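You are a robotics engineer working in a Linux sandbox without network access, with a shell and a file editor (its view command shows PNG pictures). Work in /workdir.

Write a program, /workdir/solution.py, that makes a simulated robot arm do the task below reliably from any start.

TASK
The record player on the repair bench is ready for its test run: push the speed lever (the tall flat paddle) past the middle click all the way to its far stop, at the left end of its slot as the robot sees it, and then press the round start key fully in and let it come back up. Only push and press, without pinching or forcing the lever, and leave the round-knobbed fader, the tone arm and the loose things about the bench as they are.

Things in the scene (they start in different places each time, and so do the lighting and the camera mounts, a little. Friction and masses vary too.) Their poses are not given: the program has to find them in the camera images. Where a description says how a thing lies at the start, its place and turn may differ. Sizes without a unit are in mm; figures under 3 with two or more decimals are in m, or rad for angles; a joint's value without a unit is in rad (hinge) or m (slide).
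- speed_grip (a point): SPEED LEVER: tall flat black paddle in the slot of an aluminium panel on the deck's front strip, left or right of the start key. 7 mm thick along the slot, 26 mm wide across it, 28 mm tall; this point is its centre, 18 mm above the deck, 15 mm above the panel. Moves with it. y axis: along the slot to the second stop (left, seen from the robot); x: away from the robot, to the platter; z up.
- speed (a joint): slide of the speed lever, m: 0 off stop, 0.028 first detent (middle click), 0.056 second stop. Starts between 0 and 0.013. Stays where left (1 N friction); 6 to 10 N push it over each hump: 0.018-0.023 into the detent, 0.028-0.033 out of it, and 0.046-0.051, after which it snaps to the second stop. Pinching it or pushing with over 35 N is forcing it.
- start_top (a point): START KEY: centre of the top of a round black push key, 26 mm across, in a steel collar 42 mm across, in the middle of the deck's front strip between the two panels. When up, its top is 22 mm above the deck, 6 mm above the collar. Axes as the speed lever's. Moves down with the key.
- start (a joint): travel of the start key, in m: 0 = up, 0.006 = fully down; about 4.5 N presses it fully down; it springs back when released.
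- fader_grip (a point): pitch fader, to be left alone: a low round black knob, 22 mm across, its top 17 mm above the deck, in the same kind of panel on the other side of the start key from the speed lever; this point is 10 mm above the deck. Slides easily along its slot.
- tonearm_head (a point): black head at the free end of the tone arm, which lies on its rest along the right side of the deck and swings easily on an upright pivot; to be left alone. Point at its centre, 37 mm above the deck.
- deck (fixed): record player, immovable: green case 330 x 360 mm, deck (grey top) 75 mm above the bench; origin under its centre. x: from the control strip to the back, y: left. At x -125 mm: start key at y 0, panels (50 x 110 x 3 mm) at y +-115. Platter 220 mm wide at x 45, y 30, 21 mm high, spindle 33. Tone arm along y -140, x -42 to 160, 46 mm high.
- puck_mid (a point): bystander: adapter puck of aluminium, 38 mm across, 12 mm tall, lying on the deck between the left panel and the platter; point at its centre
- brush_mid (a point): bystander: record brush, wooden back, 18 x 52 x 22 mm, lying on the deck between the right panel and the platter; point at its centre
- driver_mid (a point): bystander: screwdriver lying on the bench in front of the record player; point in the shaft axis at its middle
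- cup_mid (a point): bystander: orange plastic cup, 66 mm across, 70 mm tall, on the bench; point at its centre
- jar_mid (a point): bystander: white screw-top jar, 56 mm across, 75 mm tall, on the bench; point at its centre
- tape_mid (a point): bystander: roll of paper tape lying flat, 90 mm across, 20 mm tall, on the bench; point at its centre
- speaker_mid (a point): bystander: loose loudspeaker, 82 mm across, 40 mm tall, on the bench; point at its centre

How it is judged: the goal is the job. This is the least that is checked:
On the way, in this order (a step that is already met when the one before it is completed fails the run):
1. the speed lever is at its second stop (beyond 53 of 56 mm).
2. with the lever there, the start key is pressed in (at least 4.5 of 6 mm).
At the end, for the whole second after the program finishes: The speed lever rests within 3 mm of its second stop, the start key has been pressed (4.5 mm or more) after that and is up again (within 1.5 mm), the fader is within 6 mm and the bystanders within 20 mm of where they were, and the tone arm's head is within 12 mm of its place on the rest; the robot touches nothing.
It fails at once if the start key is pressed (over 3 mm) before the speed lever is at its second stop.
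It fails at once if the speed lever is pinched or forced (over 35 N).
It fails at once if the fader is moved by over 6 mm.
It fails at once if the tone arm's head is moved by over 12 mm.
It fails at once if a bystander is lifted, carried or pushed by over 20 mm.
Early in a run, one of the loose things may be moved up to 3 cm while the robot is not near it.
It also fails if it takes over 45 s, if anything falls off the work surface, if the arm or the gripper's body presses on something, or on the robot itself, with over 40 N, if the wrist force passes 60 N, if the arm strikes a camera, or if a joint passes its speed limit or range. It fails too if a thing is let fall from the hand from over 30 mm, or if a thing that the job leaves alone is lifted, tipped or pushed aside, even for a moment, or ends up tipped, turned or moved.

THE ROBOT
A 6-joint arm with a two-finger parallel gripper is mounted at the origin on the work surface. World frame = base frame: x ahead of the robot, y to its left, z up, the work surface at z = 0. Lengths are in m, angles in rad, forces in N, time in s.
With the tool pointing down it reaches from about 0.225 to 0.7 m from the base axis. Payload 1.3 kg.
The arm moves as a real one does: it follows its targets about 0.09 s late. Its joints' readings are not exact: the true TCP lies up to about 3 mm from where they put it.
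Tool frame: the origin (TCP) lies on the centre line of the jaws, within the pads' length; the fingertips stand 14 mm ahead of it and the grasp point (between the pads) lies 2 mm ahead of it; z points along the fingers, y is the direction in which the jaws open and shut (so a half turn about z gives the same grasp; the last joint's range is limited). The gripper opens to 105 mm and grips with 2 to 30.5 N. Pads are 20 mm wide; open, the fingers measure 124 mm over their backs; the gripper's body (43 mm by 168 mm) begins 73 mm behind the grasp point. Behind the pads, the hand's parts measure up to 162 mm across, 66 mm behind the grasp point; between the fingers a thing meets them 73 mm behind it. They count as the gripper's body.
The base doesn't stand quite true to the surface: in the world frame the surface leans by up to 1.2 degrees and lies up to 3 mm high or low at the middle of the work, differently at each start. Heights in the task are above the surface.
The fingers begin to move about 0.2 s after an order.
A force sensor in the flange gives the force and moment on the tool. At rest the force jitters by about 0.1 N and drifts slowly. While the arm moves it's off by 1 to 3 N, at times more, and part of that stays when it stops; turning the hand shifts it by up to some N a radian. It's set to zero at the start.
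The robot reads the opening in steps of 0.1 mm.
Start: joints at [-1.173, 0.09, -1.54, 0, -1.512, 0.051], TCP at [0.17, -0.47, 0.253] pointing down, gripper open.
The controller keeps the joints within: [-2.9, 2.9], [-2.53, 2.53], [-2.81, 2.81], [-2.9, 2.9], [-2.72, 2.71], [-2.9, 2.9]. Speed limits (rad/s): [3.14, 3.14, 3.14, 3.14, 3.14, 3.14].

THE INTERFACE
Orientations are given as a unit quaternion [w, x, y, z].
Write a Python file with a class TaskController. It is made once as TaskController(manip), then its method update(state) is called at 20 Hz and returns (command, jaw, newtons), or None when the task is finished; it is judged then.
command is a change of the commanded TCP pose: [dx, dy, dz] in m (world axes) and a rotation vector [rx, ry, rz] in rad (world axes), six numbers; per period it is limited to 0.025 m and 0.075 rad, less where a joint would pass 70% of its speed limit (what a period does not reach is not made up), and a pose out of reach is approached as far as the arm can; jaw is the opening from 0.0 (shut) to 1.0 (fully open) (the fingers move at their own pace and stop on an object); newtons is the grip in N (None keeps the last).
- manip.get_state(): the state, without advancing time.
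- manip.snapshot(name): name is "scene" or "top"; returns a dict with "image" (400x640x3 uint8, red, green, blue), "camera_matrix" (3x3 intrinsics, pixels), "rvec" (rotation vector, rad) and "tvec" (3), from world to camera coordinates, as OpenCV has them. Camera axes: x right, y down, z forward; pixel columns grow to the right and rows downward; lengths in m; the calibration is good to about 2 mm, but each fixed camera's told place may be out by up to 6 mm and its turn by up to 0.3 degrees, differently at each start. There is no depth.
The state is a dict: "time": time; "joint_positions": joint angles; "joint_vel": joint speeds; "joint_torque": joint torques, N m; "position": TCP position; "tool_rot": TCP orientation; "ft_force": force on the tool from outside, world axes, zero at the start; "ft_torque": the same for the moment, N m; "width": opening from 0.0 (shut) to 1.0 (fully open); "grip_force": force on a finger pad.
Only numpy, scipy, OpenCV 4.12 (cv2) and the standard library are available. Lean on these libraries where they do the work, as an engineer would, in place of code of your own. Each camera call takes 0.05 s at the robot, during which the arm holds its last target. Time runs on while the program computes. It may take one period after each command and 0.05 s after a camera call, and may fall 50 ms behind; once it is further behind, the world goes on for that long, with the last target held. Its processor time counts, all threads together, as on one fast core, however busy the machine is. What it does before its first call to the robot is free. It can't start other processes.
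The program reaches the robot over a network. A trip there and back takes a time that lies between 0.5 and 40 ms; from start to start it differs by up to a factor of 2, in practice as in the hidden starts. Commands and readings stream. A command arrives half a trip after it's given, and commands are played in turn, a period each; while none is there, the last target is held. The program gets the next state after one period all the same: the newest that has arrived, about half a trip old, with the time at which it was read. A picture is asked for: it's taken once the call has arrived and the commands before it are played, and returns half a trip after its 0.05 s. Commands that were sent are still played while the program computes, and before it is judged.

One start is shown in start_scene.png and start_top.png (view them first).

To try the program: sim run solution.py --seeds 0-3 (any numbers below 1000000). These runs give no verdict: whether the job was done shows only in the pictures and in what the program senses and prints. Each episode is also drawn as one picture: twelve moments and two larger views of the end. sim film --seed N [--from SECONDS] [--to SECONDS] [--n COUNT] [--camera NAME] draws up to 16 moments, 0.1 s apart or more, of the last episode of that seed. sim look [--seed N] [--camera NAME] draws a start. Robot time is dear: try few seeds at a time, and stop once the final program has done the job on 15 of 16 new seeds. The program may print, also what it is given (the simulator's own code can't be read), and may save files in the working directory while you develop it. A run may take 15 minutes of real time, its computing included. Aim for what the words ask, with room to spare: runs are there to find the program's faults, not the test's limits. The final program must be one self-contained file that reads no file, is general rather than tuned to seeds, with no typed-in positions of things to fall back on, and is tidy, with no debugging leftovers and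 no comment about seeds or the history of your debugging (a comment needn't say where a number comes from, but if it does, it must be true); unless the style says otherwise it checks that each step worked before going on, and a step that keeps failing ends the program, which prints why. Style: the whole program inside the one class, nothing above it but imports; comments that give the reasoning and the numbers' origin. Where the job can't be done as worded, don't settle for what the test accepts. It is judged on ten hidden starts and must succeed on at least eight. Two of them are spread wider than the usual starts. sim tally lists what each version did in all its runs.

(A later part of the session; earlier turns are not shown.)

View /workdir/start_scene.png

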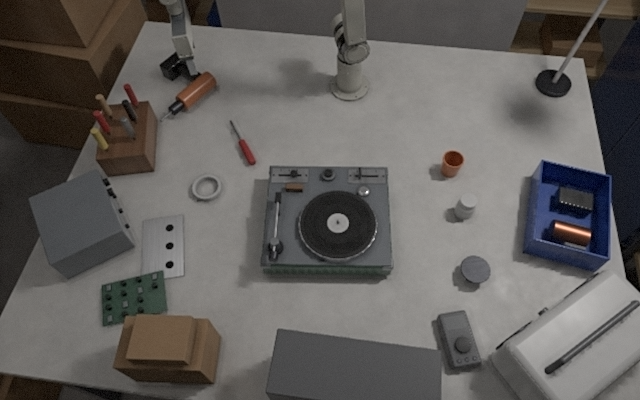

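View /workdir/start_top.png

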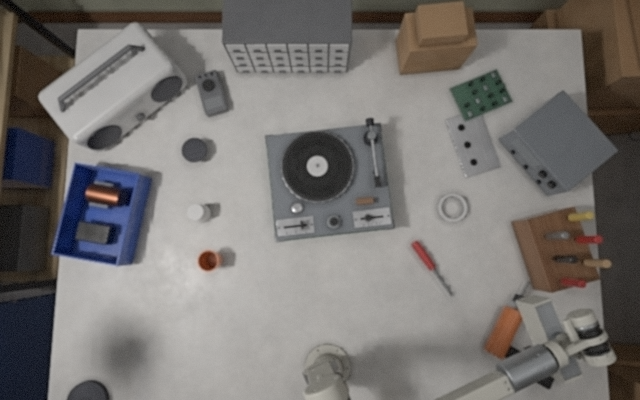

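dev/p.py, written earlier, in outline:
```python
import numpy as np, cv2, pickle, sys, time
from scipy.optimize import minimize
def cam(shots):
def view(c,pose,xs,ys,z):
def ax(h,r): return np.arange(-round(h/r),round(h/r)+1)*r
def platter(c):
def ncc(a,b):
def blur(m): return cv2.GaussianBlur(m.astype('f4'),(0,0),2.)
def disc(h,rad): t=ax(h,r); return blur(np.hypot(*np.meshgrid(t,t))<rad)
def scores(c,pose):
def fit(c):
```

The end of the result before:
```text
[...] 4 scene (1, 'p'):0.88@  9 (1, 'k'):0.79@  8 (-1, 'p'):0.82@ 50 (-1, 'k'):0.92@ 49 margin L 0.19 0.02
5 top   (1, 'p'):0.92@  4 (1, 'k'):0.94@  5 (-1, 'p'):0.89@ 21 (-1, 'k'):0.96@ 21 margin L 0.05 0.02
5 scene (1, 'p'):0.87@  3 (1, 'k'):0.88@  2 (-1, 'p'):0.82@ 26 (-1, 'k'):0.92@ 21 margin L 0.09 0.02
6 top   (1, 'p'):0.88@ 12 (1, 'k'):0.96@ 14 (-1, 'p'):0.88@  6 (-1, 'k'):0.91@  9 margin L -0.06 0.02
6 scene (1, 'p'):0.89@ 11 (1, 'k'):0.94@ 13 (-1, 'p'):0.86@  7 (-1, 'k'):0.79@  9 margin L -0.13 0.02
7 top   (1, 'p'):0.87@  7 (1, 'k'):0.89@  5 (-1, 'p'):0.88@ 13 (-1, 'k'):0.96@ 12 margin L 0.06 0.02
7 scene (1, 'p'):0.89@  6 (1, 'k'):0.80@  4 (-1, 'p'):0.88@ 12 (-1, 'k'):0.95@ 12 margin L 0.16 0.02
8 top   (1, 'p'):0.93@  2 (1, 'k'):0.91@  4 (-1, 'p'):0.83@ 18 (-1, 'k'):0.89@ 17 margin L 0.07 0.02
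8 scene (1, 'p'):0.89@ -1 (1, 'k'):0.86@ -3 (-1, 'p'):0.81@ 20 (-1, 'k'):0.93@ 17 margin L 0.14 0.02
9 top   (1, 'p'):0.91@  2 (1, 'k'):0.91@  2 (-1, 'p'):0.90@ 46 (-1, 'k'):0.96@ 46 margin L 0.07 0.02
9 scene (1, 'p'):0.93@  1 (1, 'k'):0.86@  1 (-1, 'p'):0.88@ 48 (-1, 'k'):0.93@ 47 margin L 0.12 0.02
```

```bash
cd /workdir; cat > dev/p3.py <<'E'
import sys; sys.path.insert(0,'dev')
from p import *
th=np.linspace(0,2*np.pi,24,endpoint=False)
paddle=np.array([[x,y,z] for x in(-.013,.013) for y in(-.0035,.0035) for z in(.004,.032)])
knob=np.array([[.011*np.cos(t),.011*np.sin(t),z] for t in th for z in(.004,.017)])
xs=ax(.022,r); ys=ax(.042,r)
def scan(c,pose,side,shape,pos,sg,log):
    im=view(c,pose,-.125+xs,side*.115+ys,.003).ravel().astype(float)
    if log: im=np.log(np.maximum(im,1)+10)
    a=pose[2]; e=c['eye']-[pose[0],pose[1],.075]; e=np.array([np.cos(a)*e[0]+np.sin(a)*e[1]+.125,-np.sin(a)*e[0]+np.cos(a)*e[1]-side*.115,e[2]])
    X,Y=np.meshgrid(xs,ys,indexing='ij'); sl=((abs(X)<.0028)&(abs(Y)<.034)).astype('f4')
    out=[]
    b=lambda m: cv2.GaussianBlur(m,(0,0),sg).ravel()
    for s in pos:
        P=shape+[0,s,0]; q=e[:2]+(P[:,:2]-e[:2])*((e[2]-.003)/(e[2]-P[:,2:]))
        h=cv2.convexHull(np.round(((q-[xs[0],ys[0]])/r)[:,::-1]*4*16+24).astype('i4'))
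        m=np.zeros((len(xs)*4,len(ys)*4),'u1'); cv2.fillConvexPoly(m,h,1,8,4)
        m=cv2.resize(m.astype('f4'),(len(ys),len(xs)),interpolation=cv2.INTER_AREA)
        A=np.c_[np.ones(im.size),b(m),b(sl*(1-m))]
        out.append(np.linalg.lstsq(A,im)[1][0]/im.var()/im.size)
    return np.array(out)
np.set_printoptions(precision=2,suppress=True,linewidth=200)
pos=ax(.032,.001)
C=[]
for k in range(10):
    d=pickle.load(open(f'data/g{k:03d}.pkl','rb'))
    for n in('top','scene'):
        c=cam(d[n]); pose,_=fit(c); C.append((k,n,c,pose))
L=[-1,-1,-1,1,1,1,-1,1,1,1]
for nn in('top','scene'):
 for log in(0,1):
  for sg in(1.2,2,2.8,3.5):
    o=[]
    for k,n,c,pose in C:
        if n!=nn: continue
        S={(sd,nm):np.log(scan(c,pose,sd,sh,pos,sg,log).min()) for sd in(1,-1) for nm,sh in(('p',paddle),('k',knob))}
        l=L[k]; o.append([S[l,'k']-S[l,'p'],S[-l,'p']-S[-l,'k'],np.exp(S[l,'p']),np.exp(S[-l,'k'])])
    o=np.array(o); print(nn,log,sg,o[:,0],o[:,1],'min sum %.2f'%(o[:,:2].sum(1).min()),o[:,2:].mean(0))
E
python3 dev/p3.py
```

```text
top 0 1.2 [-0.07 -0.26  0.07  0.04  0.07 -0.24 -0.27 -0.19  0.05 -0.02] [0.83 0.79 0.72 0.66 0.95 0.95 0.9  0.9  0.44 0.89] min sum 0.48 [0.22 0.13]
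top 0 2 [-0.03 -0.21  0.14  0.22  0.28 -0.2  -0.25 -0.15  0.2   0.03] [0.96 0.95 0.76 0.77 1.14 1.21 1.03 1.06 0.39 0.99] min sum 0.58 [0.15 0.09]
top 0 2.8 [ 0.03 -0.12  0.15  0.4   0.46 -0.14 -0.19 -0.12  0.32  0.06] [0.9  0.89 0.66 0.66 1.06 1.28 0.93 0.99 0.25 0.79] min sum 0.58 [0.12 0.07]
top 0 3.5 [ 0.11 -0.08  0.12  0.39  0.42 -0.09 -0.13 -0.12  0.32  0.06] [0.65 0.6  0.51 0.41 0.74 0.89 0.69 0.73 0.13 0.46] min sum 0.45 [0.12 0.08]
top 1 1.2 [ 0.05 -0.22  0.1   0.17  0.19 -0.25 -0.19 -0.18  0.1   0.06] [0.91 0.89 0.81 0.79 0.96 0.93 0.81 1.02 0.58 1.03] min sum 0.62 [0.19 0.12]
top 1 2 [ 0.12 -0.16  0.16  0.43  0.44 -0.22 -0.14 -0.14  0.26  0.13] [1.03 1.06 0.86 0.95 1.1  1.11 0.89 1.21 0.53 1.15] min sum 0.75 [0.13 0.08]
top 1 2.8 [ 0.16 -0.08  0.16  0.61  0.55 -0.17 -0.07 -0.1   0.34  0.16] [0.95 0.96 0.76 0.82 0.98 1.   0.81 1.12 0.35 0.9 ] min sum 0.69 [0.11 0.07]
top 1 3.5 [ 0.18 -0.06  0.11  0.52  0.42 -0.14 -0.05 -0.11  0.3   0.13] [0.7  0.64 0.59 0.52 0.7  0.65 0.65 0.83 0.17 0.52] min sum 0.47 [0.12 0.08]
scene 0 1.2 [0.21 0.12 0.1  0.54 0.47 0.   0.29 0.34 0.26 0.38] [0.82 0.52 1.38 0.65 0.96 0.66 0.6  1.   0.84 0.59] min sum 0.64 [0.21 0.13]
scene 0 2 [0.25 0.15 0.13 0.58 0.59 0.03 0.42 0.44 0.27 0.57] [0.86 0.53 1.56 0.66 0.96 0.69 0.63 1.08 0.93 0.62] min sum 0.68 [0.17 0.11]
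scene 0 2.8 [0.26 0.15 0.11 0.5  0.57 0.03 0.46 0.41 0.22 0.6 ] [0.7  0.45 1.21 0.53 0.74 0.59 0.5  0.79 0.83 0.47] min sum 0.60 [0.18 0.11]
scene 0 3.5 [0.22 0.12 0.07 0.39 0.47 0.01 0.4  0.32 0.16 0.52] [0.48 0.37 0.78 0.36 0.51 0.49 0.36 0.5  0.69 0.3 ] min sum 0.49 [0.21 0.14]
scene 1 1.2 [0.3  0.2  0.23 0.74 0.53 0.01 0.36 0.54 0.26 0.54] [0.86 0.28 1.2  0.57 0.95 0.3  0.44 0.74 0.58 0.6 ] min sum 0.30 [0.19 0.17]
scene 1 2 [0.33 0.21 0.25 0.71 0.6  0.02 0.49 0.53 0.27 0.65] [0.87 0.29 1.15 0.57 0.86 0.3  0.45 0.69 0.61 0.61] min sum 0.32 [0.18 0.15]
scene 1 2.8 [0.31 0.17 0.18 0.56 0.53 0.   0.49 0.41 0.22 0.54] [0.68 0.28 0.81 0.45 0.59 0.29 0.37 0.48 0.56 0.44] min sum 0.29 [0.2  0.17]
scene 1 3.5 [ 0.25  0.12  0.13  0.42  0.41 -0.02  0.39  0.3   0.16  0.42] [0.44 0.25 0.51 0.31 0.37 0.26 0.28 0.3  0.49 0.28] min sum 0.25 [0.24 0.2 ]
```

```bash
cd /workdir; mkdir -p logs; cat > dev/exp1.py <<'E'
import numpy as np, pickle, sys
from scipy.spatial.transform import Rotation as Rot
sys.path.insert(0,'/workdir/dev')
import p
class TaskController:
    def __init__(s,m): s.m=m; s.g=s.run(); s.log=[]; s.tag=''; s.shots=[]
    def update(s,st):
        s.st=st
        try: c=next(s.g)
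        except StopIteration:
            pickle.dump((s.log,s.shots,s.pose),open('/workdir/logs/e1.pkl','wb')); return None
        s.log.append(dict(st,tag=s.tag,cmd=s.cmd.copy())); return c
    def step(s,d=np.zeros(3),w=np.zeros(3)):
        s.cmd=s.cmd+d; return np.r_[d,w],0.,20.
    def wait(s,n):
        F=[]
        for _ in range(n): yield s.step(); F.append(s.st['ft_force'])
        return np.mean(F[-3:],0)
    def move(s,g,v=.2,R=None):
        d=g-s.cmd; w=np.zeros(3) if R is None else (R*Rot.from_quat(s.st['tool_rot'],scalar_first=True).inv()).as_rotvec()
        n=int(max(6,1.6*np.linalg.norm(d)/v/.05,1.6*np.linalg.norm(w)/.04))
        for f in np.diff((1-np.cos(np.linspace(0,np.pi,n+1)))/2): yield s.step(d*f,w*f)
    def feel(s,u,dist,v,lim):
        f0=yield from s.wait(8)
        for _ in range(int(dist/v/.05)):
            yield s.step(u*v*.05)
            if -(s.st['ft_force']-f0)@u>lim: return True
        return False
    def run(s):
        s.cmd=s.st['position'].copy()
        pose,_=p.fit(p.cam([s.m.snapshot('top') for _ in range(2)])); s.pose=pose
        a=pose[2]; R=Rot.from_euler('z',a); ex,ey,ez=R.as_matrix().T
        W=lambda x,y,z: np.array([pose[0],pose[1],.075+.014])+R.apply([x,y,z])
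        s.tag='go'; yield from s.move(W(-.125,-.115-.028-.024,.07),.3,R*Rot.from_euler('x',np.pi))
        yield from s.wait(6); s.shots.append({n:s.m.snapshot(n) for n in('top','scene')})
        yield from s.move(W(-.125,-.115-.028-.024,.045))
        s.tag='down'; print((yield from s.feel(-ez,.06,.012,3)))
        yield from s.wait(6)
        s.tag='up'; yield from s.move(s.st['position']+.010*ez)
        s.tag='push'; print((yield from s.feel(ey,.1,.010,14)))
        yield from s.wait(8)
        s.tag='back'; yield from s.move(s.cmd-.01*ey); yield from s.move(s.cmd+.05*ez)
        yield from s.move(W(-.125,0,.06)); yield from s.wait(6); s.shots.append({n:s.m.snapshot(n) for n in('top','scene')})
        yield from s.move(W(-.125,0,.035))
        s.tag='key'; print((yield from s.feel(-ez,.04,.006,10)))
        yield from s.wait(8)
        s.tag='end'; yield from s.move(s.cmd+.05*ez)
E
sim run dev/exp1.py --seeds 1 --film; python3 -c "import matplotlib; print(matplotlib.__version__)"; ls -t pics | head -3
```

```text
seed 1: ran (25.12 s, 0.13 s of it while the program computed)
  peaks (forces smoothed over 0.04 s; joint_speed as a share of its limit): {'wrist_N': 17.09, 'joint_speed': 0.18}
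  printed:
    True
    True
    True
seed 1 drawn, picture: /workdir/pics/film_11_1.png
1 run
film_11_1.png
v.png
top_25.png
Traceback (most recent call last):
  File "<string>", line 1, in <module>
    import matplotlib; print(matplotlib.__version__)
    ^^^^^^^^^^^^^^^^^
ModuleNotFoundError: No module named 'matplotlib'
```

View /workdir/pics/film_11_1.png

```bash
cd /workdir; cat > dev/l1.py <<'E'
import pickle,numpy as np,cv2
from scipy.spatial.transform import Rotation as Rot
np.set_printoptions(precision=1,suppress=True,linewidth=200,floatmode='fixed')
log,shots,pose=pickle.load(open('logs/e1.pkl','rb'))
R=Rot.from_euler('z',-pose[2]); o=np.array([pose[0],pose[1],.089])
last=None
for i,l in enumerate(log):
    if l['tag'] in('push','key') and (i%2==0 or np.linalg.norm(l['ft_force'])>9) or i%6==0 or (l['tag']=='down' and abs(l['ft_force'][2])>1.5):
        print('%.2f'%l['time'],l['tag'],R.apply(l['position']-o)*1e3,R.apply(l['cmd']-l['position'])*1e3,R.apply(l['ft_force']),R.apply(l['ft_torque'])*100)
ims=[cv2.resize(s[n]['image'][a:a+200,200:480,::-1],None,fx=3,fy=3,interpolation=cv2.INTER_CUBIC) for s in shots for n,a in(('top',120),('scene',40))]
cv2.imwrite('pics/v.png',np.vstack([np.hstack(ims[:2]),np.hstack(ims[2:])]))
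E
python3 dev/l1.py
```

View /workdir/pics/v.png

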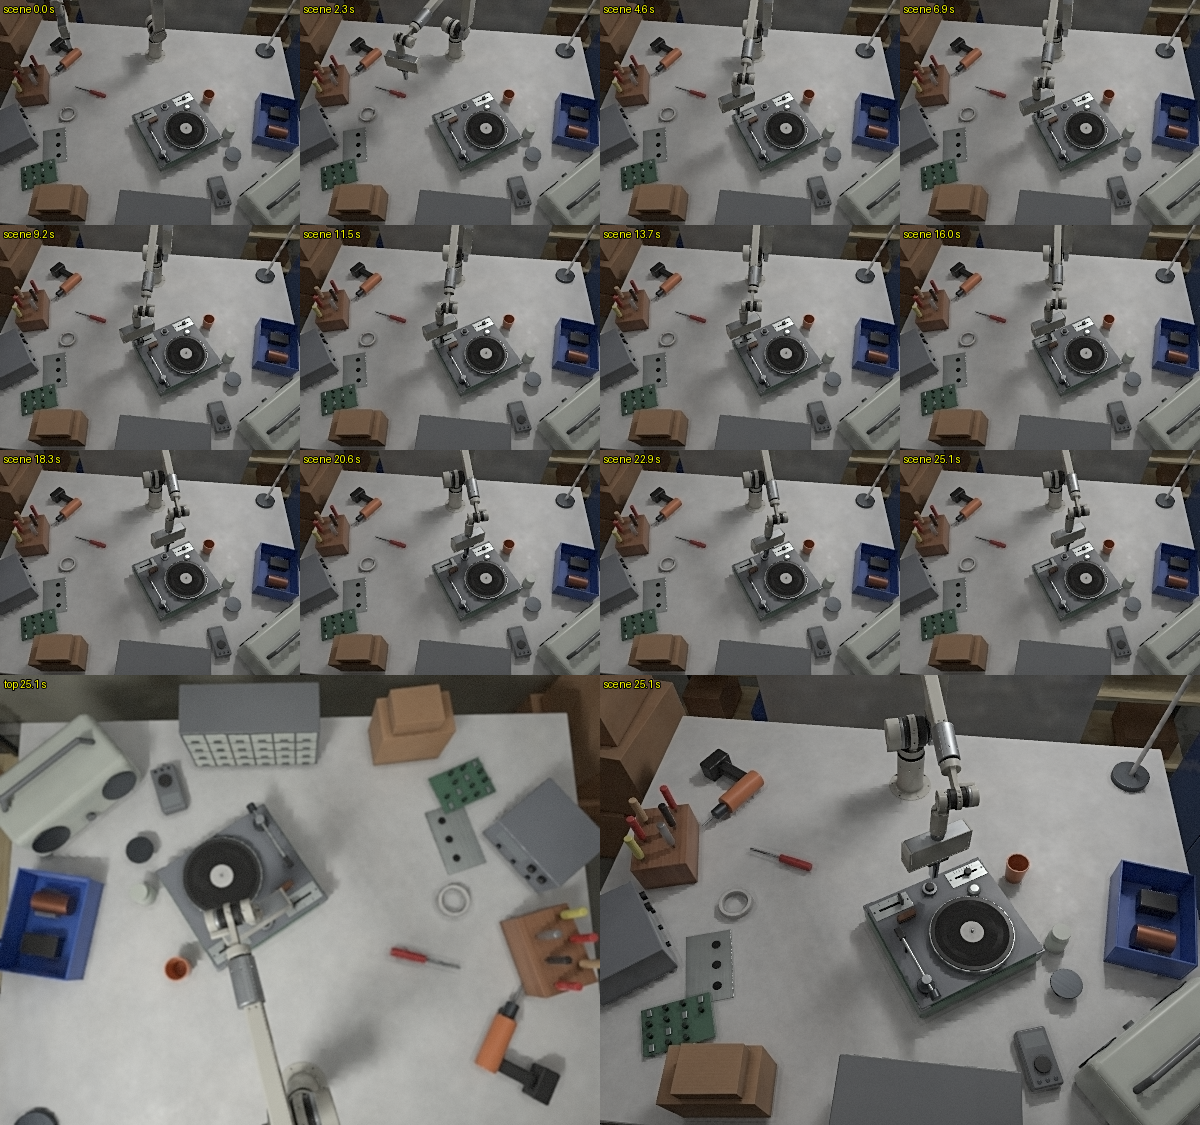

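```text
0.00 go [-665.1 -331.0  163.2] [ 0.3  0.1 -0.0] [0.0 0.0 0.0] [1.0 0.0 0.3]
0.57 go [-662.2 -331.1  163.5] [ 9.9  4.0 -2.5] [ 0.3 -0.2  0.7] [-0.2  1.2  0.7]
0.88 go [-640.1 -323.7  159.3] [18.5  5.9 -3.6] [-0.1  0.3 -0.0] [ 0.3 -0.2  0.1]
1.18 go [-601.5 -311.8  152.6] [26.4  8.1 -5.0] [ 0.3  1.0 -0.8] [ 0.9 -0.3  1.7]
1.48 go [-548.9 -295.8  143.6] [32.8 10.0 -6.1] [3.0 0.8 0.5] [-0.4 -0.8  3.1]
1.77 go [-485.4 -276.4  132.7] [37.0 11.2 -6.9] [ 2.6  2.1 -0.0] [ 1.2 -1.2  4.6]
2.08 go [-415.7 -255.1  121.7] [38.5 11.6 -8.2] [ 4.7  2.0 -0.2] [ 1.0 -1.3  8.1]
2.38 go [-345.4 -231.8  109.4] [38.4  9.5 -8.0] [5.1 3.9 0.6] [ 2.5 -2.1 10.1]
2.67 go [-278.0 -211.1   97.6] [34.9  8.2 -7.2] [5.6 4.2 0.8] [ 2.3 -1.8 10.7]
2.98 go [-218.7 -193.1   87.5] [28.8  6.4 -6.4] [ 4.4  6.3 -0.4] [ 4.3 -3.5 12.0]
3.27 go [-170.8 -179.9   79.0] [19.8  5.0 -4.5] [ 5.9  6.5 -0.5] [ 4.1 -4.0 12.8]
3.58 go [-139.0 -171.1   72.7] [ 9.8  2.8 -1.9] [ 5.2  7.0 -0.2] [ 3.6 -3.9 15.0]
3.88 go [-125.7 -167.2   70.3] [ 0.7  0.2 -0.3] [ 5.2  7.9 -0.1] [ 4.4 -3.9 14.2]
4.33 go [-125.1 -167.1   70.3] [ 0.1  0.1 -6.5] [5.1 7.6 0.2] [ 2.9 -2.6 14.4]
4.63 down [-124.3 -167.6   50.0] [-0.7  0.6 -5.0] [ 6.2  7.1 -0.4] [ 4.3 -2.6 14.2]
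4.93 down [-124.9 -167.1   45.0] [-0.1  0.1 -0.0] [5.3 7.5 0.6] [ 4.4 -4.2 15.0]
5.23 down [-124.8 -167.2   44.1] [-0.2  0.2 -2.7] [5.7 8.0 0.7] [ 4.1 -3.4 15.0]
5.53 down [-124.9 -167.0   40.4] [-0.1 -0.0 -2.6] [5.5 7.3 0.8] [ 4.1 -3.2 14.0]
5.83 down [-124.9 -166.9   36.5] [-0.1 -0.1 -2.3] [5.1 7.3 0.4] [ 4.8 -2.1 14.5]
6.13 down [-125.0 -166.9   32.8] [-0.0 -0.1 -2.2] [5.5 7.7 0.2] [ 3.7 -2.1 14.6]
6.43 down [-125.0 -166.9   29.2] [-0.0 -0.1 -2.2] [5.8 8.0 0.5] [ 4.4 -1.9 14.8]
6.73 down [-124.9 -166.9   25.7] [-0.1 -0.1 -2.3] [4.9 7.4 0.6] [ 3.6 -3.1 14.9]
7.03 down [-125.0 -166.9   22.1] [-0.0 -0.1 -2.3] [5.7 7.1 0.2] [ 3.0 -3.9 14.1]
7.33 down [-125.0 -166.9   18.4] [-0.0 -0.1 -2.2] [5.0 7.6 0.4] [ 4.3 -4.0 14.4]
7.63 down [-125.0 -166.9   14.8] [-0.0 -0.1 -2.2] [5.5 7.6 0.3] [ 3.0 -4.3 14.0]
7.93 down [-125.0 -166.9   11.3] [-0.0 -0.1 -2.3] [5.3 7.2 0.6] [ 3.6 -2.6 13.5]
8.23 down [-125.0 -166.9    7.7] [-0.0 -0.1 -2.3] [5.6 7.9 0.0] [ 3.5 -3.0 15.5]
8.53 down [-125.0 -166.9    4.0] [-0.0 -0.1 -2.2] [4.9 7.6 0.5] [ 4.2 -2.5 14.6]
8.78 down [-124.9 -166.9    1.5] [-0.1 -0.1 -2.1] [4.0 8.9 4.3] [25.9 21.7 15.0]
8.83 down [-124.9 -167.0    1.5] [-0.1 -0.0 -2.1] [2.7 9.8 5.8] [43.5 45.3 15.5]
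8.88 down [-124.9 -167.0    1.4] [-0.1 -0.0 -2.0] [ 1.8 10.4  7.2] [57.0 60.9 15.1]
8.93 down [-124.9 -167.0    1.4] [-0.1 -0.0 -2.0] [ 1.5 10.5  7.5] [59.9 66.7 14.2]
8.98 down [-124.9 -166.9    1.4] [-0.1 -0.1 -2.0] [ 1.6 10.9  7.7] [61.9 68.1 15.3]
9.03 down [-124.9 -167.0    1.4] [-0.1 -0.0 -2.0] [ 1.7 10.2  7.7] [63.4 68.3 14.8]
9.13 up [-124.9 -167.0    1.4] [-0.1 -0.0  1.0] [ 1.5 10.8  7.5] [64.0 69.3 14.1]
9.43 push [-127.5 -165.2    3.7] [ 2.5 -1.7  7.8] [ 5.4  7.3 -0.2] [ 4.1 -1.7 12.8]
9.48 push [-127.0 -165.5    5.8] [ 2.1 -1.4  5.7] [ 5.4  7.5 -0.1] [ 3.4 -2.1 14.2]
9.53 push [-126.4 -165.9    7.4] [ 1.5 -1.0  4.0] [ 4.9  7.9 -0.2] [ 3.9 -3.1 15.2]
9.58 push [-126.1 -166.2    8.6] [ 1.1 -0.8  2.9] [5.1 8.0 0.1] [ 4.7 -1.7 14.6]
9.63 push [-125.8 -166.3    9.3] [ 0.9 -0.6  2.1] [ 5.4  7.6 -0.3] [ 5.2 -1.9 15.1]
9.68 push [-125.6 -166.5    9.9] [ 0.7 -0.5  1.6] [ 5.3  7.5 -0.2] [ 4.6 -1.6 13.7]
9.73 push [-125.5 -166.6   10.3] [ 0.6 -0.4  1.1] [5.3 7.6 0.2] [ 4.3 -2.1 15.4]
9.83 push [-125.2 -166.7   10.9] [0.3 0.8 0.5] [ 5.0  7.6 -0.1] [ 4.1 -2.0 14.4]
9.88 push [-125.2 -166.8   11.2] [0.3 1.3 0.3] [ 4.8  7.6 -0.3] [ 4.6 -1.1 14.5]
9.93 push [-125.1 -166.8   11.6] [ 0.2  1.9 -0.1] [ 5.3  7.8 -0.3] [ 4.9 -1.8 15.2]
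9.98 push [-125.0 -166.9   12.0] [ 0.1  2.4 -0.6] [ 5.1  7.7 -0.6] [ 3.8 -1.7 15.0]
10.03 push [-124.7 -166.7   12.6] [-0.2  2.7 -1.1] [ 5.1  7.3 -0.3] [ 3.6 -1.2 14.5]
10.13 push [-124.0 -166.1   13.6] [-0.9  3.1 -2.2] [5.1 7.2 0.2] [ 3.0 -2.5 13.4]
10.18 push [-123.8 -165.5   13.8] [-1.1  3.1 -2.4] [5.6 7.3 0.4] [ 3.9 -2.1 13.9]
10.23 push [-124.0 -164.7   13.6] [-0.9  2.8 -2.1] [5.1 7.1 0.2] [ 4.7 -2.9 14.0]
10.33 push [-124.5 -163.1   12.8] [-0.4  2.2 -1.4] [ 5.3  7.2 -0.2] [ 4.3 -1.4 14.3]
10.43 push [-124.7 -161.8   12.3] [-0.2  1.9 -0.9] [5.4 7.2 0.7] [ 4.0 -3.1 14.5]
10.48 push [-124.8 -161.2   12.2] [-0.1  1.8 -0.7] [5.6 7.2 0.6] [ 3.2 -3.7 13.5]
10.53 push [-124.8 -160.7   12.1] [-0.1  1.7 -0.6] [ 5.5  7.2 -0.2] [ 4.0 -3.5 14.9]
10.58 push [-124.9 -160.1   12.0] [-0.0  1.7 -0.5] [5.5 7.1 0.0] [ 4.2 -2.4 14.8]
10.63 push [-124.9 -159.6   11.9] [-0.0  1.7 -0.5] [ 5.5  7.2 -0.3] [ 3.4 -3.8 14.1]
10.73 push [-124.9 -158.6   11.9] [-0.0  1.6 -0.4] [5.3 6.9 0.0] [ 4.0 -1.7 13.8]
10.78 push [-124.9 -158.1   11.8] [ 0.0  1.6 -0.4] [ 5.7  7.4 -0.1] [ 4.6 -2.0 13.7]
10.83 push [-124.9 -157.6   11.8] [ 0.0  1.6 -0.4] [ 5.4  7.0 -0.2] [ 4.3 -3.1 14.0]
10.93 push [-124.9 -156.6   11.8] [ 0.0  1.6 -0.4] [ 5.1  7.0 -0.1] [ 4.5 -1.3 14.1]
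11.03 push [-124.9 -155.6   11.8] [ 0.0  1.6 -0.4] [5.6 7.3 0.2] [ 3.9 -2.8 13.5]
11.08 push [-124.9 -155.1   11.8] [ 0.0  1.6 -0.3] [5.2 7.6 0.6] [ 3.4 -2.6 15.1]
11.13 push [-124.9 -154.6   11.8] [ 0.0  1.6 -0.4] [5.3 7.2 0.1] [ 3.6 -1.9 14.0]
11.23 push [-125.0 -153.6   11.8] [ 0.0  1.6 -0.3] [4.9 6.9 0.1] [ 2.4 -2.3 13.6]
11.33 push [-124.9 -152.6   11.8] [ 0.0  1.6 -0.3] [5.2 7.2 0.0] [ 2.5 -4.1 13.6]
11.43 push [-125.0 -151.9   11.8] [ 0.0  1.9 -0.4] [ 5.1  6.1 -0.6] [-15.1  -4.4  13.6]
11.53 push [-125.0 -150.9   11.8] [ 0.0  2.0 -0.4] [ 5.5  5.4 -0.4] [-14.0  -8.1  13.2]
11.63 push [-125.0 -149.9   11.8] [ 0.1  1.9 -0.4] [ 5.4  6.1 -0.4] [-13.4  -8.0  14.5]
11.73 push [-125.0 -148.8   11.8] [ 0.1  1.8 -0.4] [ 5.5  5.8 -1.0] [-14.3  -6.3  14.3]
11.83 push [-125.0 -147.7   11.8] [ 0.0  1.8 -0.4] [ 5.1  5.9 -0.2] [-14.6  -6.9  13.2]
11.93 push [-125.0 -146.7   11.8] [ 0.1  1.8 -0.4] [ 5.4  5.6 -0.2] [-14.2  -5.5  12.9]
12.03 push [-125.0 -145.7   11.8] [ 0.1  1.8 -0.4] [ 5.6  5.4 -0.1] [-14.3  -5.5  13.1]
12.13 push [-125.0 -144.7   11.8] [ 0.1  1.7 -0.4] [ 5.1  5.9 -0.3] [-13.7  -4.9  13.4]
12.23 push [-125.0 -144.0   11.9] [ 0.1  2.0 -0.4] [ 5.1  4.7 -0.6] [-42.1  -2.5  15.2]
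12.33 push [-125.0 -143.5   11.9] [ 0.1  2.5 -0.5] [ 5.3  1.8 -1.2] [-78.6  -7.4  14.4]
12.43 push [-125.0 -142.9   11.9] [ 0.1  2.9 -0.5] [ 5.5  0.6 -1.8] [-103.7  -15.1   16.3]
12.53 push [-125.0 -142.6   12.0] [ 0.1  3.6 -0.5] [ 6.1 -0.8 -2.7] [-131.8  -20.8   14.7]
12.63 push [-125.0 -142.3   12.0] [ 0.1  4.3 -0.5] [ 6.7 -2.2 -3.0] [-161.3  -29.6   15.4]
12.73 push [-125.0 -142.0   12.0] [ 0.1  5.0 -0.6] [ 7.0 -4.0 -4.1] [-190.3  -38.0   16.1]
12.78 push [-125.0 -141.8   12.0] [ 0.1  5.4 -0.6] [ 7.2 -4.6 -4.9] [-204.9  -40.5   15.9]
12.83 push [-125.1 -141.7   12.0] [ 0.1  5.7 -0.6] [ 7.5 -5.9 -5.5] [-220.6  -45.3   16.1]
12.88 push [-125.1 -141.4   12.0] [ 0.2  5.9 -0.6] [ 8.0 -3.8 -4.6] [-177.8  -49.8   14.9]
12.93 push [-125.0 -140.2   12.0] [ 0.1  5.2 -0.5] [ 6.6  1.6 -1.6] [-90.8 -19.1  16.3]
13.03 push [-125.0 -136.4   11.9] [ 0.0  2.5 -0.5] [4.6 6.1 1.2] [-13.9   6.9  15.2]
13.13 push [-124.9 -134.6   11.9] [-0.0  1.6 -0.4] [4.2 5.9 1.4] [-14.2  12.9  16.0]
13.23 push [-124.9 -133.8   11.9] [ 0.0  1.8 -0.5] [ 4.9  3.8 -0.1] [-53.6  -0.4  14.8]
13.33 push [-124.9 -133.2   12.0] [ 0.0  2.3 -0.5] [ 5.9  1.4 -1.3] [-95.3  -9.5  14.5]
13.43 push [-125.0 -132.9   12.0] [ 0.1  2.9 -0.6] [ 6.1 -0.4 -2.0] [-126.6  -15.2   14.2]
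13.53 push [-125.0 -132.6   12.0] [ 0.1  3.7 -0.6] [ 6.6 -2.2 -2.6] [-155.8  -23.9   16.7]
13.63 push [-125.0 -132.3   12.0] [ 0.1  4.4 -0.6] [ 6.6 -4.2 -4.2] [-185.2  -30.0   16.7]
13.73 push [-125.0 -131.1   12.0] [ 0.1  4.2 -0.6] [ 6.1 -0.6 -2.5] [-132.7  -14.8   17.2]
13.83 push [-124.9 -129.0   12.0] [ 0.0  3.1 -0.5] [ 5.1  2.7 -0.7] [-64.6   4.7  16.6]
13.93 push [-124.9 -126.6   11.9] [-0.0  1.6 -0.5] [4.5 6.5 0.7] [-13.1  11.8  15.8]
14.03 push [-124.8 -125.0   11.8] [-0.1  1.0 -0.4] [4.8 6.3 0.8] [-13.6  10.0  13.8]
14.13 push [-124.8 -123.9   11.8] [-0.1  1.0 -0.4] [4.7 6.4 0.7] [-13.6   6.0  14.0]
14.23 push [-124.8 -123.0   11.8] [-0.1  1.1 -0.4] [5.6 6.1 0.8] [-14.0  -4.6  15.5]
14.33 push [-124.9 -122.1   11.8] [-0.1  1.1 -0.4] [5.1 5.7 0.6] [-13.4  -6.2  13.8]
14.43 push [-124.9 -121.2   11.8] [-0.1  1.3 -0.4] [5.3 6.2 0.1] [-13.7  -5.4  13.9]
14.53 push [-124.9 -120.3   11.8] [-0.1  1.4 -0.4] [5.3 6.3 0.5] [-12.8  -6.7  14.8]
14.63 push [-124.8 -119.4   11.9] [-0.1  1.5 -0.4] [5.6 5.8 0.5] [-13.2  -6.2  14.0]
14.73 push [-124.9 -118.5   11.9] [-0.1  1.5 -0.4] [5.4 6.4 1.0] [-13.5  -4.5  13.7]
14.83 push [-124.9 -117.5   11.9] [-0.1  1.5 -0.4] [5.5 6.1 1.0] [-12.9  -4.8  14.6]
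14.93 push [-124.9 -116.5   11.9] [-0.1  1.5 -0.4] [5.0 6.5 1.2] [-17.6  -2.5  15.2]
15.03 push [-124.9 -116.0   11.9] [-0.0  2.0 -0.5] [5.3 4.0 0.6] [-44.5  -6.4  15.0]
15.13 push [-124.9 -115.6   12.0] [-0.0  2.6 -0.5] [ 5.7  1.9 -0.2] [-80.7 -13.9  14.0]
15.23 push [-124.9 -114.9   11.9] [-0.0  3.0 -0.5] [ 6.1  1.6 -0.8] [-94.0 -20.0  15.3]
15.33 push [-124.9 -114.4   12.0] [-0.0  3.5 -0.5] [ 6.4 -0.4 -2.2] [-120.3  -23.2   14.1]
15.43 push [-124.9 -114.1   12.0] [ 0.0  4.1 -0.6] [ 7.0 -2.2 -2.1] [-148.7  -30.7   15.2]
15.53 push [-124.9 -113.8   12.0] [ 0.0  4.8 -0.6] [ 7.3 -3.7 -3.7] [-178.1  -37.6   14.0]
15.58 push [-124.9 -113.6   12.0] [ 0.0  5.2 -0.6] [ 6.9 -4.9 -4.1] [-192.2  -40.6   14.5]
15.63 push [-125.0 -113.5   12.0] [ 0.0  5.5 -0.6] [ 7.5 -5.5 -4.8] [-207.0  -46.0   13.8]
15.73 push [-124.9 -111.4   12.0] [-0.0  4.5 -0.5] [ 6.2  3.4 -0.4] [-67.5 -12.0  16.3]
15.83 push [-124.9 -108.3   11.9] [-0.0  2.4 -0.4] [5.0 6.2 1.0] [-11.9  -0.3  14.2]
15.93 push [-124.9 -107.1   11.8] [-0.0  2.1 -0.4] [ 5.7  1.3 -1.4] [-99.7 -14.6  15.1]
16.03 push [-124.9 -107.0   11.9] [ 0.0  3.0 -0.4] [ 5.9 -0.7 -2.4] [-135.5  -30.7   14.3]
16.13 push [-124.9 -106.9   11.9] [ 0.0  3.9 -0.5] [ 6.9 -3.0 -3.4] [-172.4  -38.7   14.7]
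16.18 push [-125.0 -106.9   11.9] [ 0.0  4.4 -0.5] [ 7.5 -4.1 -3.8] [-192.3  -43.8   14.0]
16.23 push [-125.0 -106.8   11.9] [ 0.0  4.9 -0.5] [ 7.5 -5.4 -4.3] [-210.0  -48.2   14.6]
16.28 push [-125.0 -106.8   11.9] [ 0.0  4.8 -0.5] [ 7.9 -6.6 -5.2] [-229.5  -52.7   15.1]
16.33 push [-125.0 -106.7   12.0] [ 0.1  4.8 -0.5] [ 8.4 -7.6 -5.4] [-247.1  -56.4   14.7]
16.38 push [-125.0 -106.7   12.0] [ 0.1  4.8 -0.5] [ 8.6 -8.5 -6.0] [-259.1  -62.8   14.9]
16.43 push [-125.0 -106.7   12.0] [ 0.1  4.8 -0.5] [ 8.6 -8.4 -5.9] [-259.7  -64.5   14.5]
16.48 push [-125.0 -106.7   12.0] [ 0.1  4.8 -0.5] [ 8.3 -8.6 -5.7] [-259.8  -64.3   14.7]
16.53 push [-125.0 -106.7   12.0] [ 0.1  4.7 -0.5] [ 8.8 -8.2 -6.1] [-259.3  -63.9   15.0]
16.58 push [-125.0 -106.7   12.0] [ 0.1  4.8 -0.5] [ 8.6 -8.5 -6.1] [-260.8  -64.8   15.3]
16.63 push [-125.0 -106.7   12.0] [ 0.1  4.8 -0.5] [ 8.7 -8.5 -6.2] [-260.0  -64.0   14.6]
16.93 back [-125.1 -107.0   12.0] [ 0.1 -4.9 -0.5] [ 9.4  0.7 -4.7] [-108.5  -74.0   12.2]
17.23 back [-126.9 -108.8   24.8] [ 2.0 -3.1 34.2] [ 5.1  6.9 -1.4] [ 3.7 -1.8 13.6]
17.53 back [-124.3 -109.1   61.5] [-0.6 19.4 -0.4] [ 5.8  6.7 -0.1] [-1.3 -3.2 14.5]
17.83 back [-125.2  -63.7   61.2] [ 0.2 32.6 -0.8] [5.5 7.5 0.1] [ 3.3 -2.9 13.8]
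18.13 back [-125.2  -10.0   60.8] [ 0.2 10.0 -0.8] [ 5.5  8.0 -0.0] [ 7.9 -1.2 14.7]
18.43 back [-124.9    0.1   60.6] [-0.1 -0.1 -0.6] [ 4.8  7.1 -0.2] [ 3.8 -1.5 13.4]
18.89 back [-123.9   -0.4   52.4] [ -1.1   0.4 -17.4] [4.7 7.5 1.4] [ 2.7 -3.9 14.2]
18.99 key [-125.2    0.0   40.4] [ 0.2 -0.0 -5.4] [ 5.1  7.8 -0.5] [ 2.8 -1.7 13.7]
19.09 key [-125.8    0.2   35.6] [ 0.8 -0.2 -0.6] [ 5.0  7.1 -0.1] [ 4.1 -1.6 14.7]
19.19 key [-125.5    0.1   35.2] [ 0.5 -0.1 -0.2] [5.3 7.4 0.4] [ 3.7 -3.9 14.4]
19.24 key [-125.5    0.1   35.2] [ 0.5 -0.1 -0.2] [5.4 7.6 0.5] [ 3.4 -3.4 13.8]
19.29 key [-125.5    0.1   35.1] [ 0.5 -0.1 -0.1] [5.4 7.3 0.1] [ 3.9 -2.6 14.5]
19.34 key [-125.5    0.1   35.0] [ 0.5 -0.1 -0.3] [5.3 7.4 0.1] [ 3.4 -3.6 14.4]
19.39 key [-125.5    0.1   35.0] [ 0.5 -0.1 -0.6] [5.4 7.1 0.1] [ 4.3 -3.1 14.3]
19.44 key [-125.5    0.1   34.9] [ 0.5 -0.1 -0.8] [ 5.4  7.3 -0.0] [ 3.7 -2.6 13.9]
19.49 key [-125.4    0.1   34.7] [ 0.4 -0.1 -0.9] [5.4 7.0 0.5] [ 4.3 -2.9 14.0]
19.59 key [-125.2    0.0   34.4] [ 0.2 -0.0 -1.2] [4.9 7.0 0.2] [ 3.8 -2.9 14.8]
19.69 key [-124.9   -0.0   34.0] [-0.1  0.0 -1.4] [4.6 7.2 0.7] [ 3.3 -3.0 13.6]
19.79 key [-124.7   -0.1   33.7] [-0.3  0.1 -1.7] [ 4.9  7.2 -0.1] [ 4.5 -2.5 13.2]
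19.89 key [-124.4   -0.2   33.4] [-0.6  0.2 -2.0] [ 5.0  7.5 -0.2] [ 3.8 -2.1 13.7]
19.99 key [-124.3   -0.2   32.9] [-0.7  0.2 -2.1] [4.8 7.2 0.2] [ 4.1 -2.6 13.9]
20.09 key [-124.6   -0.1   31.9] [-0.4  0.1 -1.7] [ 5.2  7.5 -0.2] [ 3.3 -3.5 14.1]
20.14 key [-124.7   -0.1   31.5] [-0.3  0.1 -1.6] [4.9 7.6 0.3] [ 3.7 -1.8 14.9]
20.19 key [-124.8   -0.1   31.1] [-0.2  0.1 -1.5] [5.0 7.7 0.1] [ 4.1 -2.4 14.3]
20.29 key [-124.9   -0.0   30.4] [-0.1  0.0 -1.4] [ 5.2  7.6 -0.1] [ 3.6 -1.2 14.1]
20.34 key [-124.9   -0.0   30.1] [-0.1  0.0 -1.4] [5.4 7.6 0.1] [ 3.9 -2.0 14.6]
20.39 key [-125.0   -0.0   29.8] [-0.0  0.0 -1.4] [5.5 7.3 0.5] [ 3.8 -2.8 15.1]
20.44 key [-125.0   -0.0   29.4] [-0.0  0.0 -1.3] [5.6 7.4 0.0] [ 4.7 -1.8 13.9]
20.49 key [-125.0   -0.0   29.1] [-0.0  0.0 -1.3] [5.4 7.4 0.2] [ 2.8 -0.7 13.3]
20.54 key [-125.0   -0.0   28.8] [ 0.0  0.0 -1.3] [5.4 7.3 0.5] [ 3.0 -2.4 13.2]
20.59 key [-125.0   -0.0   28.5] [ 0.0  0.0 -1.3] [5.1 6.9 0.6] [ 4.0 -2.8 13.2]
20.69 key [-125.0   -0.0   27.9] [ 0.0  0.0 -1.3] [4.8 6.9 0.6] [ 3.9 -3.5 15.1]
20.79 key [-125.0   -0.0   27.3] [ 0.0  0.0 -1.3] [5.1 7.5 0.9] [ 2.9 -4.3 13.5]
20.89 key [-125.0   -0.0   26.7] [ 0.0  0.0 -1.3] [4.8 7.2 0.1] [ 4.1 -2.5 13.7]
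20.99 key [-125.0   -0.0   26.1] [ 0.0  0.0 -1.3] [5.4 7.2 0.0] [ 3.7 -1.4 13.3]
21.09 key [-125.0   -0.0   25.5] [ 0.0  0.0 -1.3] [5.2 7.1 0.3] [ 4.1 -2.6 14.2]
21.19 key [-125.0   -0.0   24.9] [ 0.0  0.0 -1.3] [5.5 7.2 0.3] [ 4.1 -3.7 13.6]
21.29 key [-125.0   -0.0   24.3] [ 0.0  0.0 -1.3] [5.6 7.4 0.5] [ 4.1 -2.9 14.0]
21.34 key [-125.0   -0.0   24.0] [ 0.0  0.0 -1.3] [5.1 7.6 0.1] [ 3.7 -2.8 14.7]
21.39 key [-125.0   -0.0   23.7] [ 0.0  0.0 -1.3] [5.0 7.5 0.5] [ 4.3 -2.2 15.6]
21.44 key [-125.0   -0.0   23.4] [ 0.0  0.0 -1.3] [5.0 7.5 0.4] [ 4.4 -2.7 14.0]
21.49 key [-125.0   -0.0   23.1] [ 0.0  0.0 -1.3] [5.1 7.7 0.3] [ 4.0 -3.6 15.2]
21.54 key [-125.0    0.0   22.8] [ 0.0 -0.0 -1.3] [5.4 7.5 0.5] [ 2.9 -4.6 13.4]
21.59 key [-125.0    0.0   22.5] [ 0.0 -0.0 -1.3] [5.6 7.3 0.6] [ 3.5 -2.3 14.4]
21.64 key [-125.0   -0.0   22.2] [ 0.0  0.0 -1.3] [5.6 7.5 0.8] [ 2.8 -2.7 13.8]
21.69 key [-125.0   -0.0   21.9] [ 0.0  0.0 -1.3] [5.2 7.9 1.0] [ 3.8 -3.2 14.0]
21.74 key [-125.0   -0.0   21.8] [ 0.0  0.0 -1.5] [4.1 8.0 1.5] [ 8.0  7.7 14.3]
21.79 key [-125.0   -0.0   21.6] [-0.0  0.0 -1.6] [4.9 8.1 1.6] [11.1 12.2 15.0]
21.84 key [-125.0   -0.0   21.3] [ 0.0  0.0 -1.6] [4.3 8.3 2.1] [11.3 13.8 14.8]
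21.89 key [-125.0   -0.0   21.0] [ 0.0  0.0 -1.6] [4.0 7.9 1.9] [13.0 14.5 15.5]
21.99 key [-125.0   -0.0   20.4] [ 0.0  0.0 -1.6] [3.8 8.0 2.3] [14.7 19.2 14.6]
22.04 key [-125.0   -0.0   20.0] [ 0.0  0.0 -1.5] [4.2 8.1 2.3] [15.2 21.7 14.7]
22.09 key [-125.0   -0.0   19.7] [ 0.0  0.0 -1.5] [3.9 8.3 2.7] [17.2 23.1 15.1]
22.14 key [-125.0   -0.0   19.4] [ 0.0  0.0 -1.5] [4.1 8.3 2.5] [16.7 25.1 13.8]
22.19 key [-125.0   -0.0   19.1] [ 0.0  0.0 -1.5] [3.9 8.3 3.0] [18.7 26.6 14.9]
22.24 key [-125.0    0.0   18.8] [ 0.0 -0.0 -1.5] [3.7 8.1 3.3] [19.9 28.0 13.8]
22.29 key [-125.0    0.0   18.5] [ 0.0 -0.0 -1.5] [3.6 8.1 3.6] [20.3 30.2 14.0]
22.34 key [-125.0    0.0   18.2] [ 0.0 -0.0 -1.5] [3.6 8.4 3.6] [21.4 32.3 14.4]
22.39 key [-125.0    0.0   17.9] [ 0.0 -0.0 -1.5] [3.5 8.3 3.9] [21.7 32.9 14.6]
22.44 key [-125.0    0.0   17.6] [ 0.0 -0.0 -1.5] [3.4 8.3 4.0] [22.7 36.4 14.2]
22.49 key [-125.0    0.0   17.3] [ 0.0 -0.0 -1.5] [3.1 8.5 4.5] [25.5 37.0 13.6]
22.54 key [-125.0    0.0   17.0] [ 0.0 -0.0 -1.5] [3.2 8.9 4.6] [25.6 39.5 14.2]
22.59 key [-125.0    0.0   16.7] [ 0.0 -0.0 -1.5] [3.0 9.0 4.9] [27.3 41.0 14.8]
22.64 key [-125.1    0.0   16.4] [ 0.1 -0.0 -1.5] [2.5 8.9 4.9] [27.6 44.0 14.3]
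22.69 key [-125.1    0.0   16.1] [ 0.1 -0.0 -1.5] [2.8 8.6 5.0] [29.2 44.6 13.8]
22.74 key [-125.1    0.0   15.8] [ 0.1 -0.0 -1.5] [2.3 8.8 5.6] [33.3 51.2 14.3]
22.79 key [-125.0    0.0   15.8] [ 0.0 -0.0 -1.8] [1.9 9.3 7.3] [40.2 68.2 13.8]
22.84 key [-125.0    0.0   15.7] [ 0.0 -0.0 -2.0] [1.2 9.8 8.3] [44.1 79.5 13.5]
22.89 key [-125.0    0.0   15.7] [ 0.0 -0.0 -2.3] [ 0.9 10.3  8.9] [50.5 93.6 12.9]
22.94 key [-125.0    0.0   15.7] [ 0.0 -0.0 -2.6] [ 0.1 10.6 10.0] [ 55.9 105.5  12.0]
22.99 key [-125.0    0.0   15.7] [ 0.0 -0.0 -2.6] [-0.8 10.7 11.3] [ 60.4 117.7  11.8]
23.04 key [-125.0   -0.0   15.6] [-0.0  0.0 -2.5] [-1.5 11.1 12.1] [ 64.4 128.3  12.2]
23.09 key [-125.0    0.0   15.6] [-0.0 -0.0 -2.5] [-1.9 11.2 12.8] [ 67.8 135.5  11.8]
23.14 key [-125.0   -0.0   15.6] [-0.0  0.0 -2.5] [-1.8 11.5 13.4] [ 68.8 138.4  12.3]
23.19 key [-125.0    0.0   15.6] [-0.0 -0.0 -2.5] [-2.0 11.3 13.1] [ 70.1 138.6  11.4]
23.24 key [-125.0   -0.0   15.6] [-0.0  0.0 -2.5] [-2.1 11.2 13.2] [ 69.2 140.4  11.6]
23.29 key [-125.0   -0.0   15.6] [-0.0  0.0 -2.5] [-1.9 11.1 13.2] [ 69.7 141.0  12.8]
23.34 key [-125.0   -0.0   15.6] [-0.0  0.0 -2.5] [-2.4 11.5 13.2] [ 70.9 140.5  11.9]
23.39 end [-125.0   -0.0   15.6] [-0.0  0.0 -0.6] [-2.1 11.2 13.1] [ 69.6 141.1  12.3]
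23.69 end [-128.0    0.9   29.0] [ 3.0 -0.9 32.2] [ 5.5  7.4 -1.1] [ 5.6 -1.8 14.3]
```

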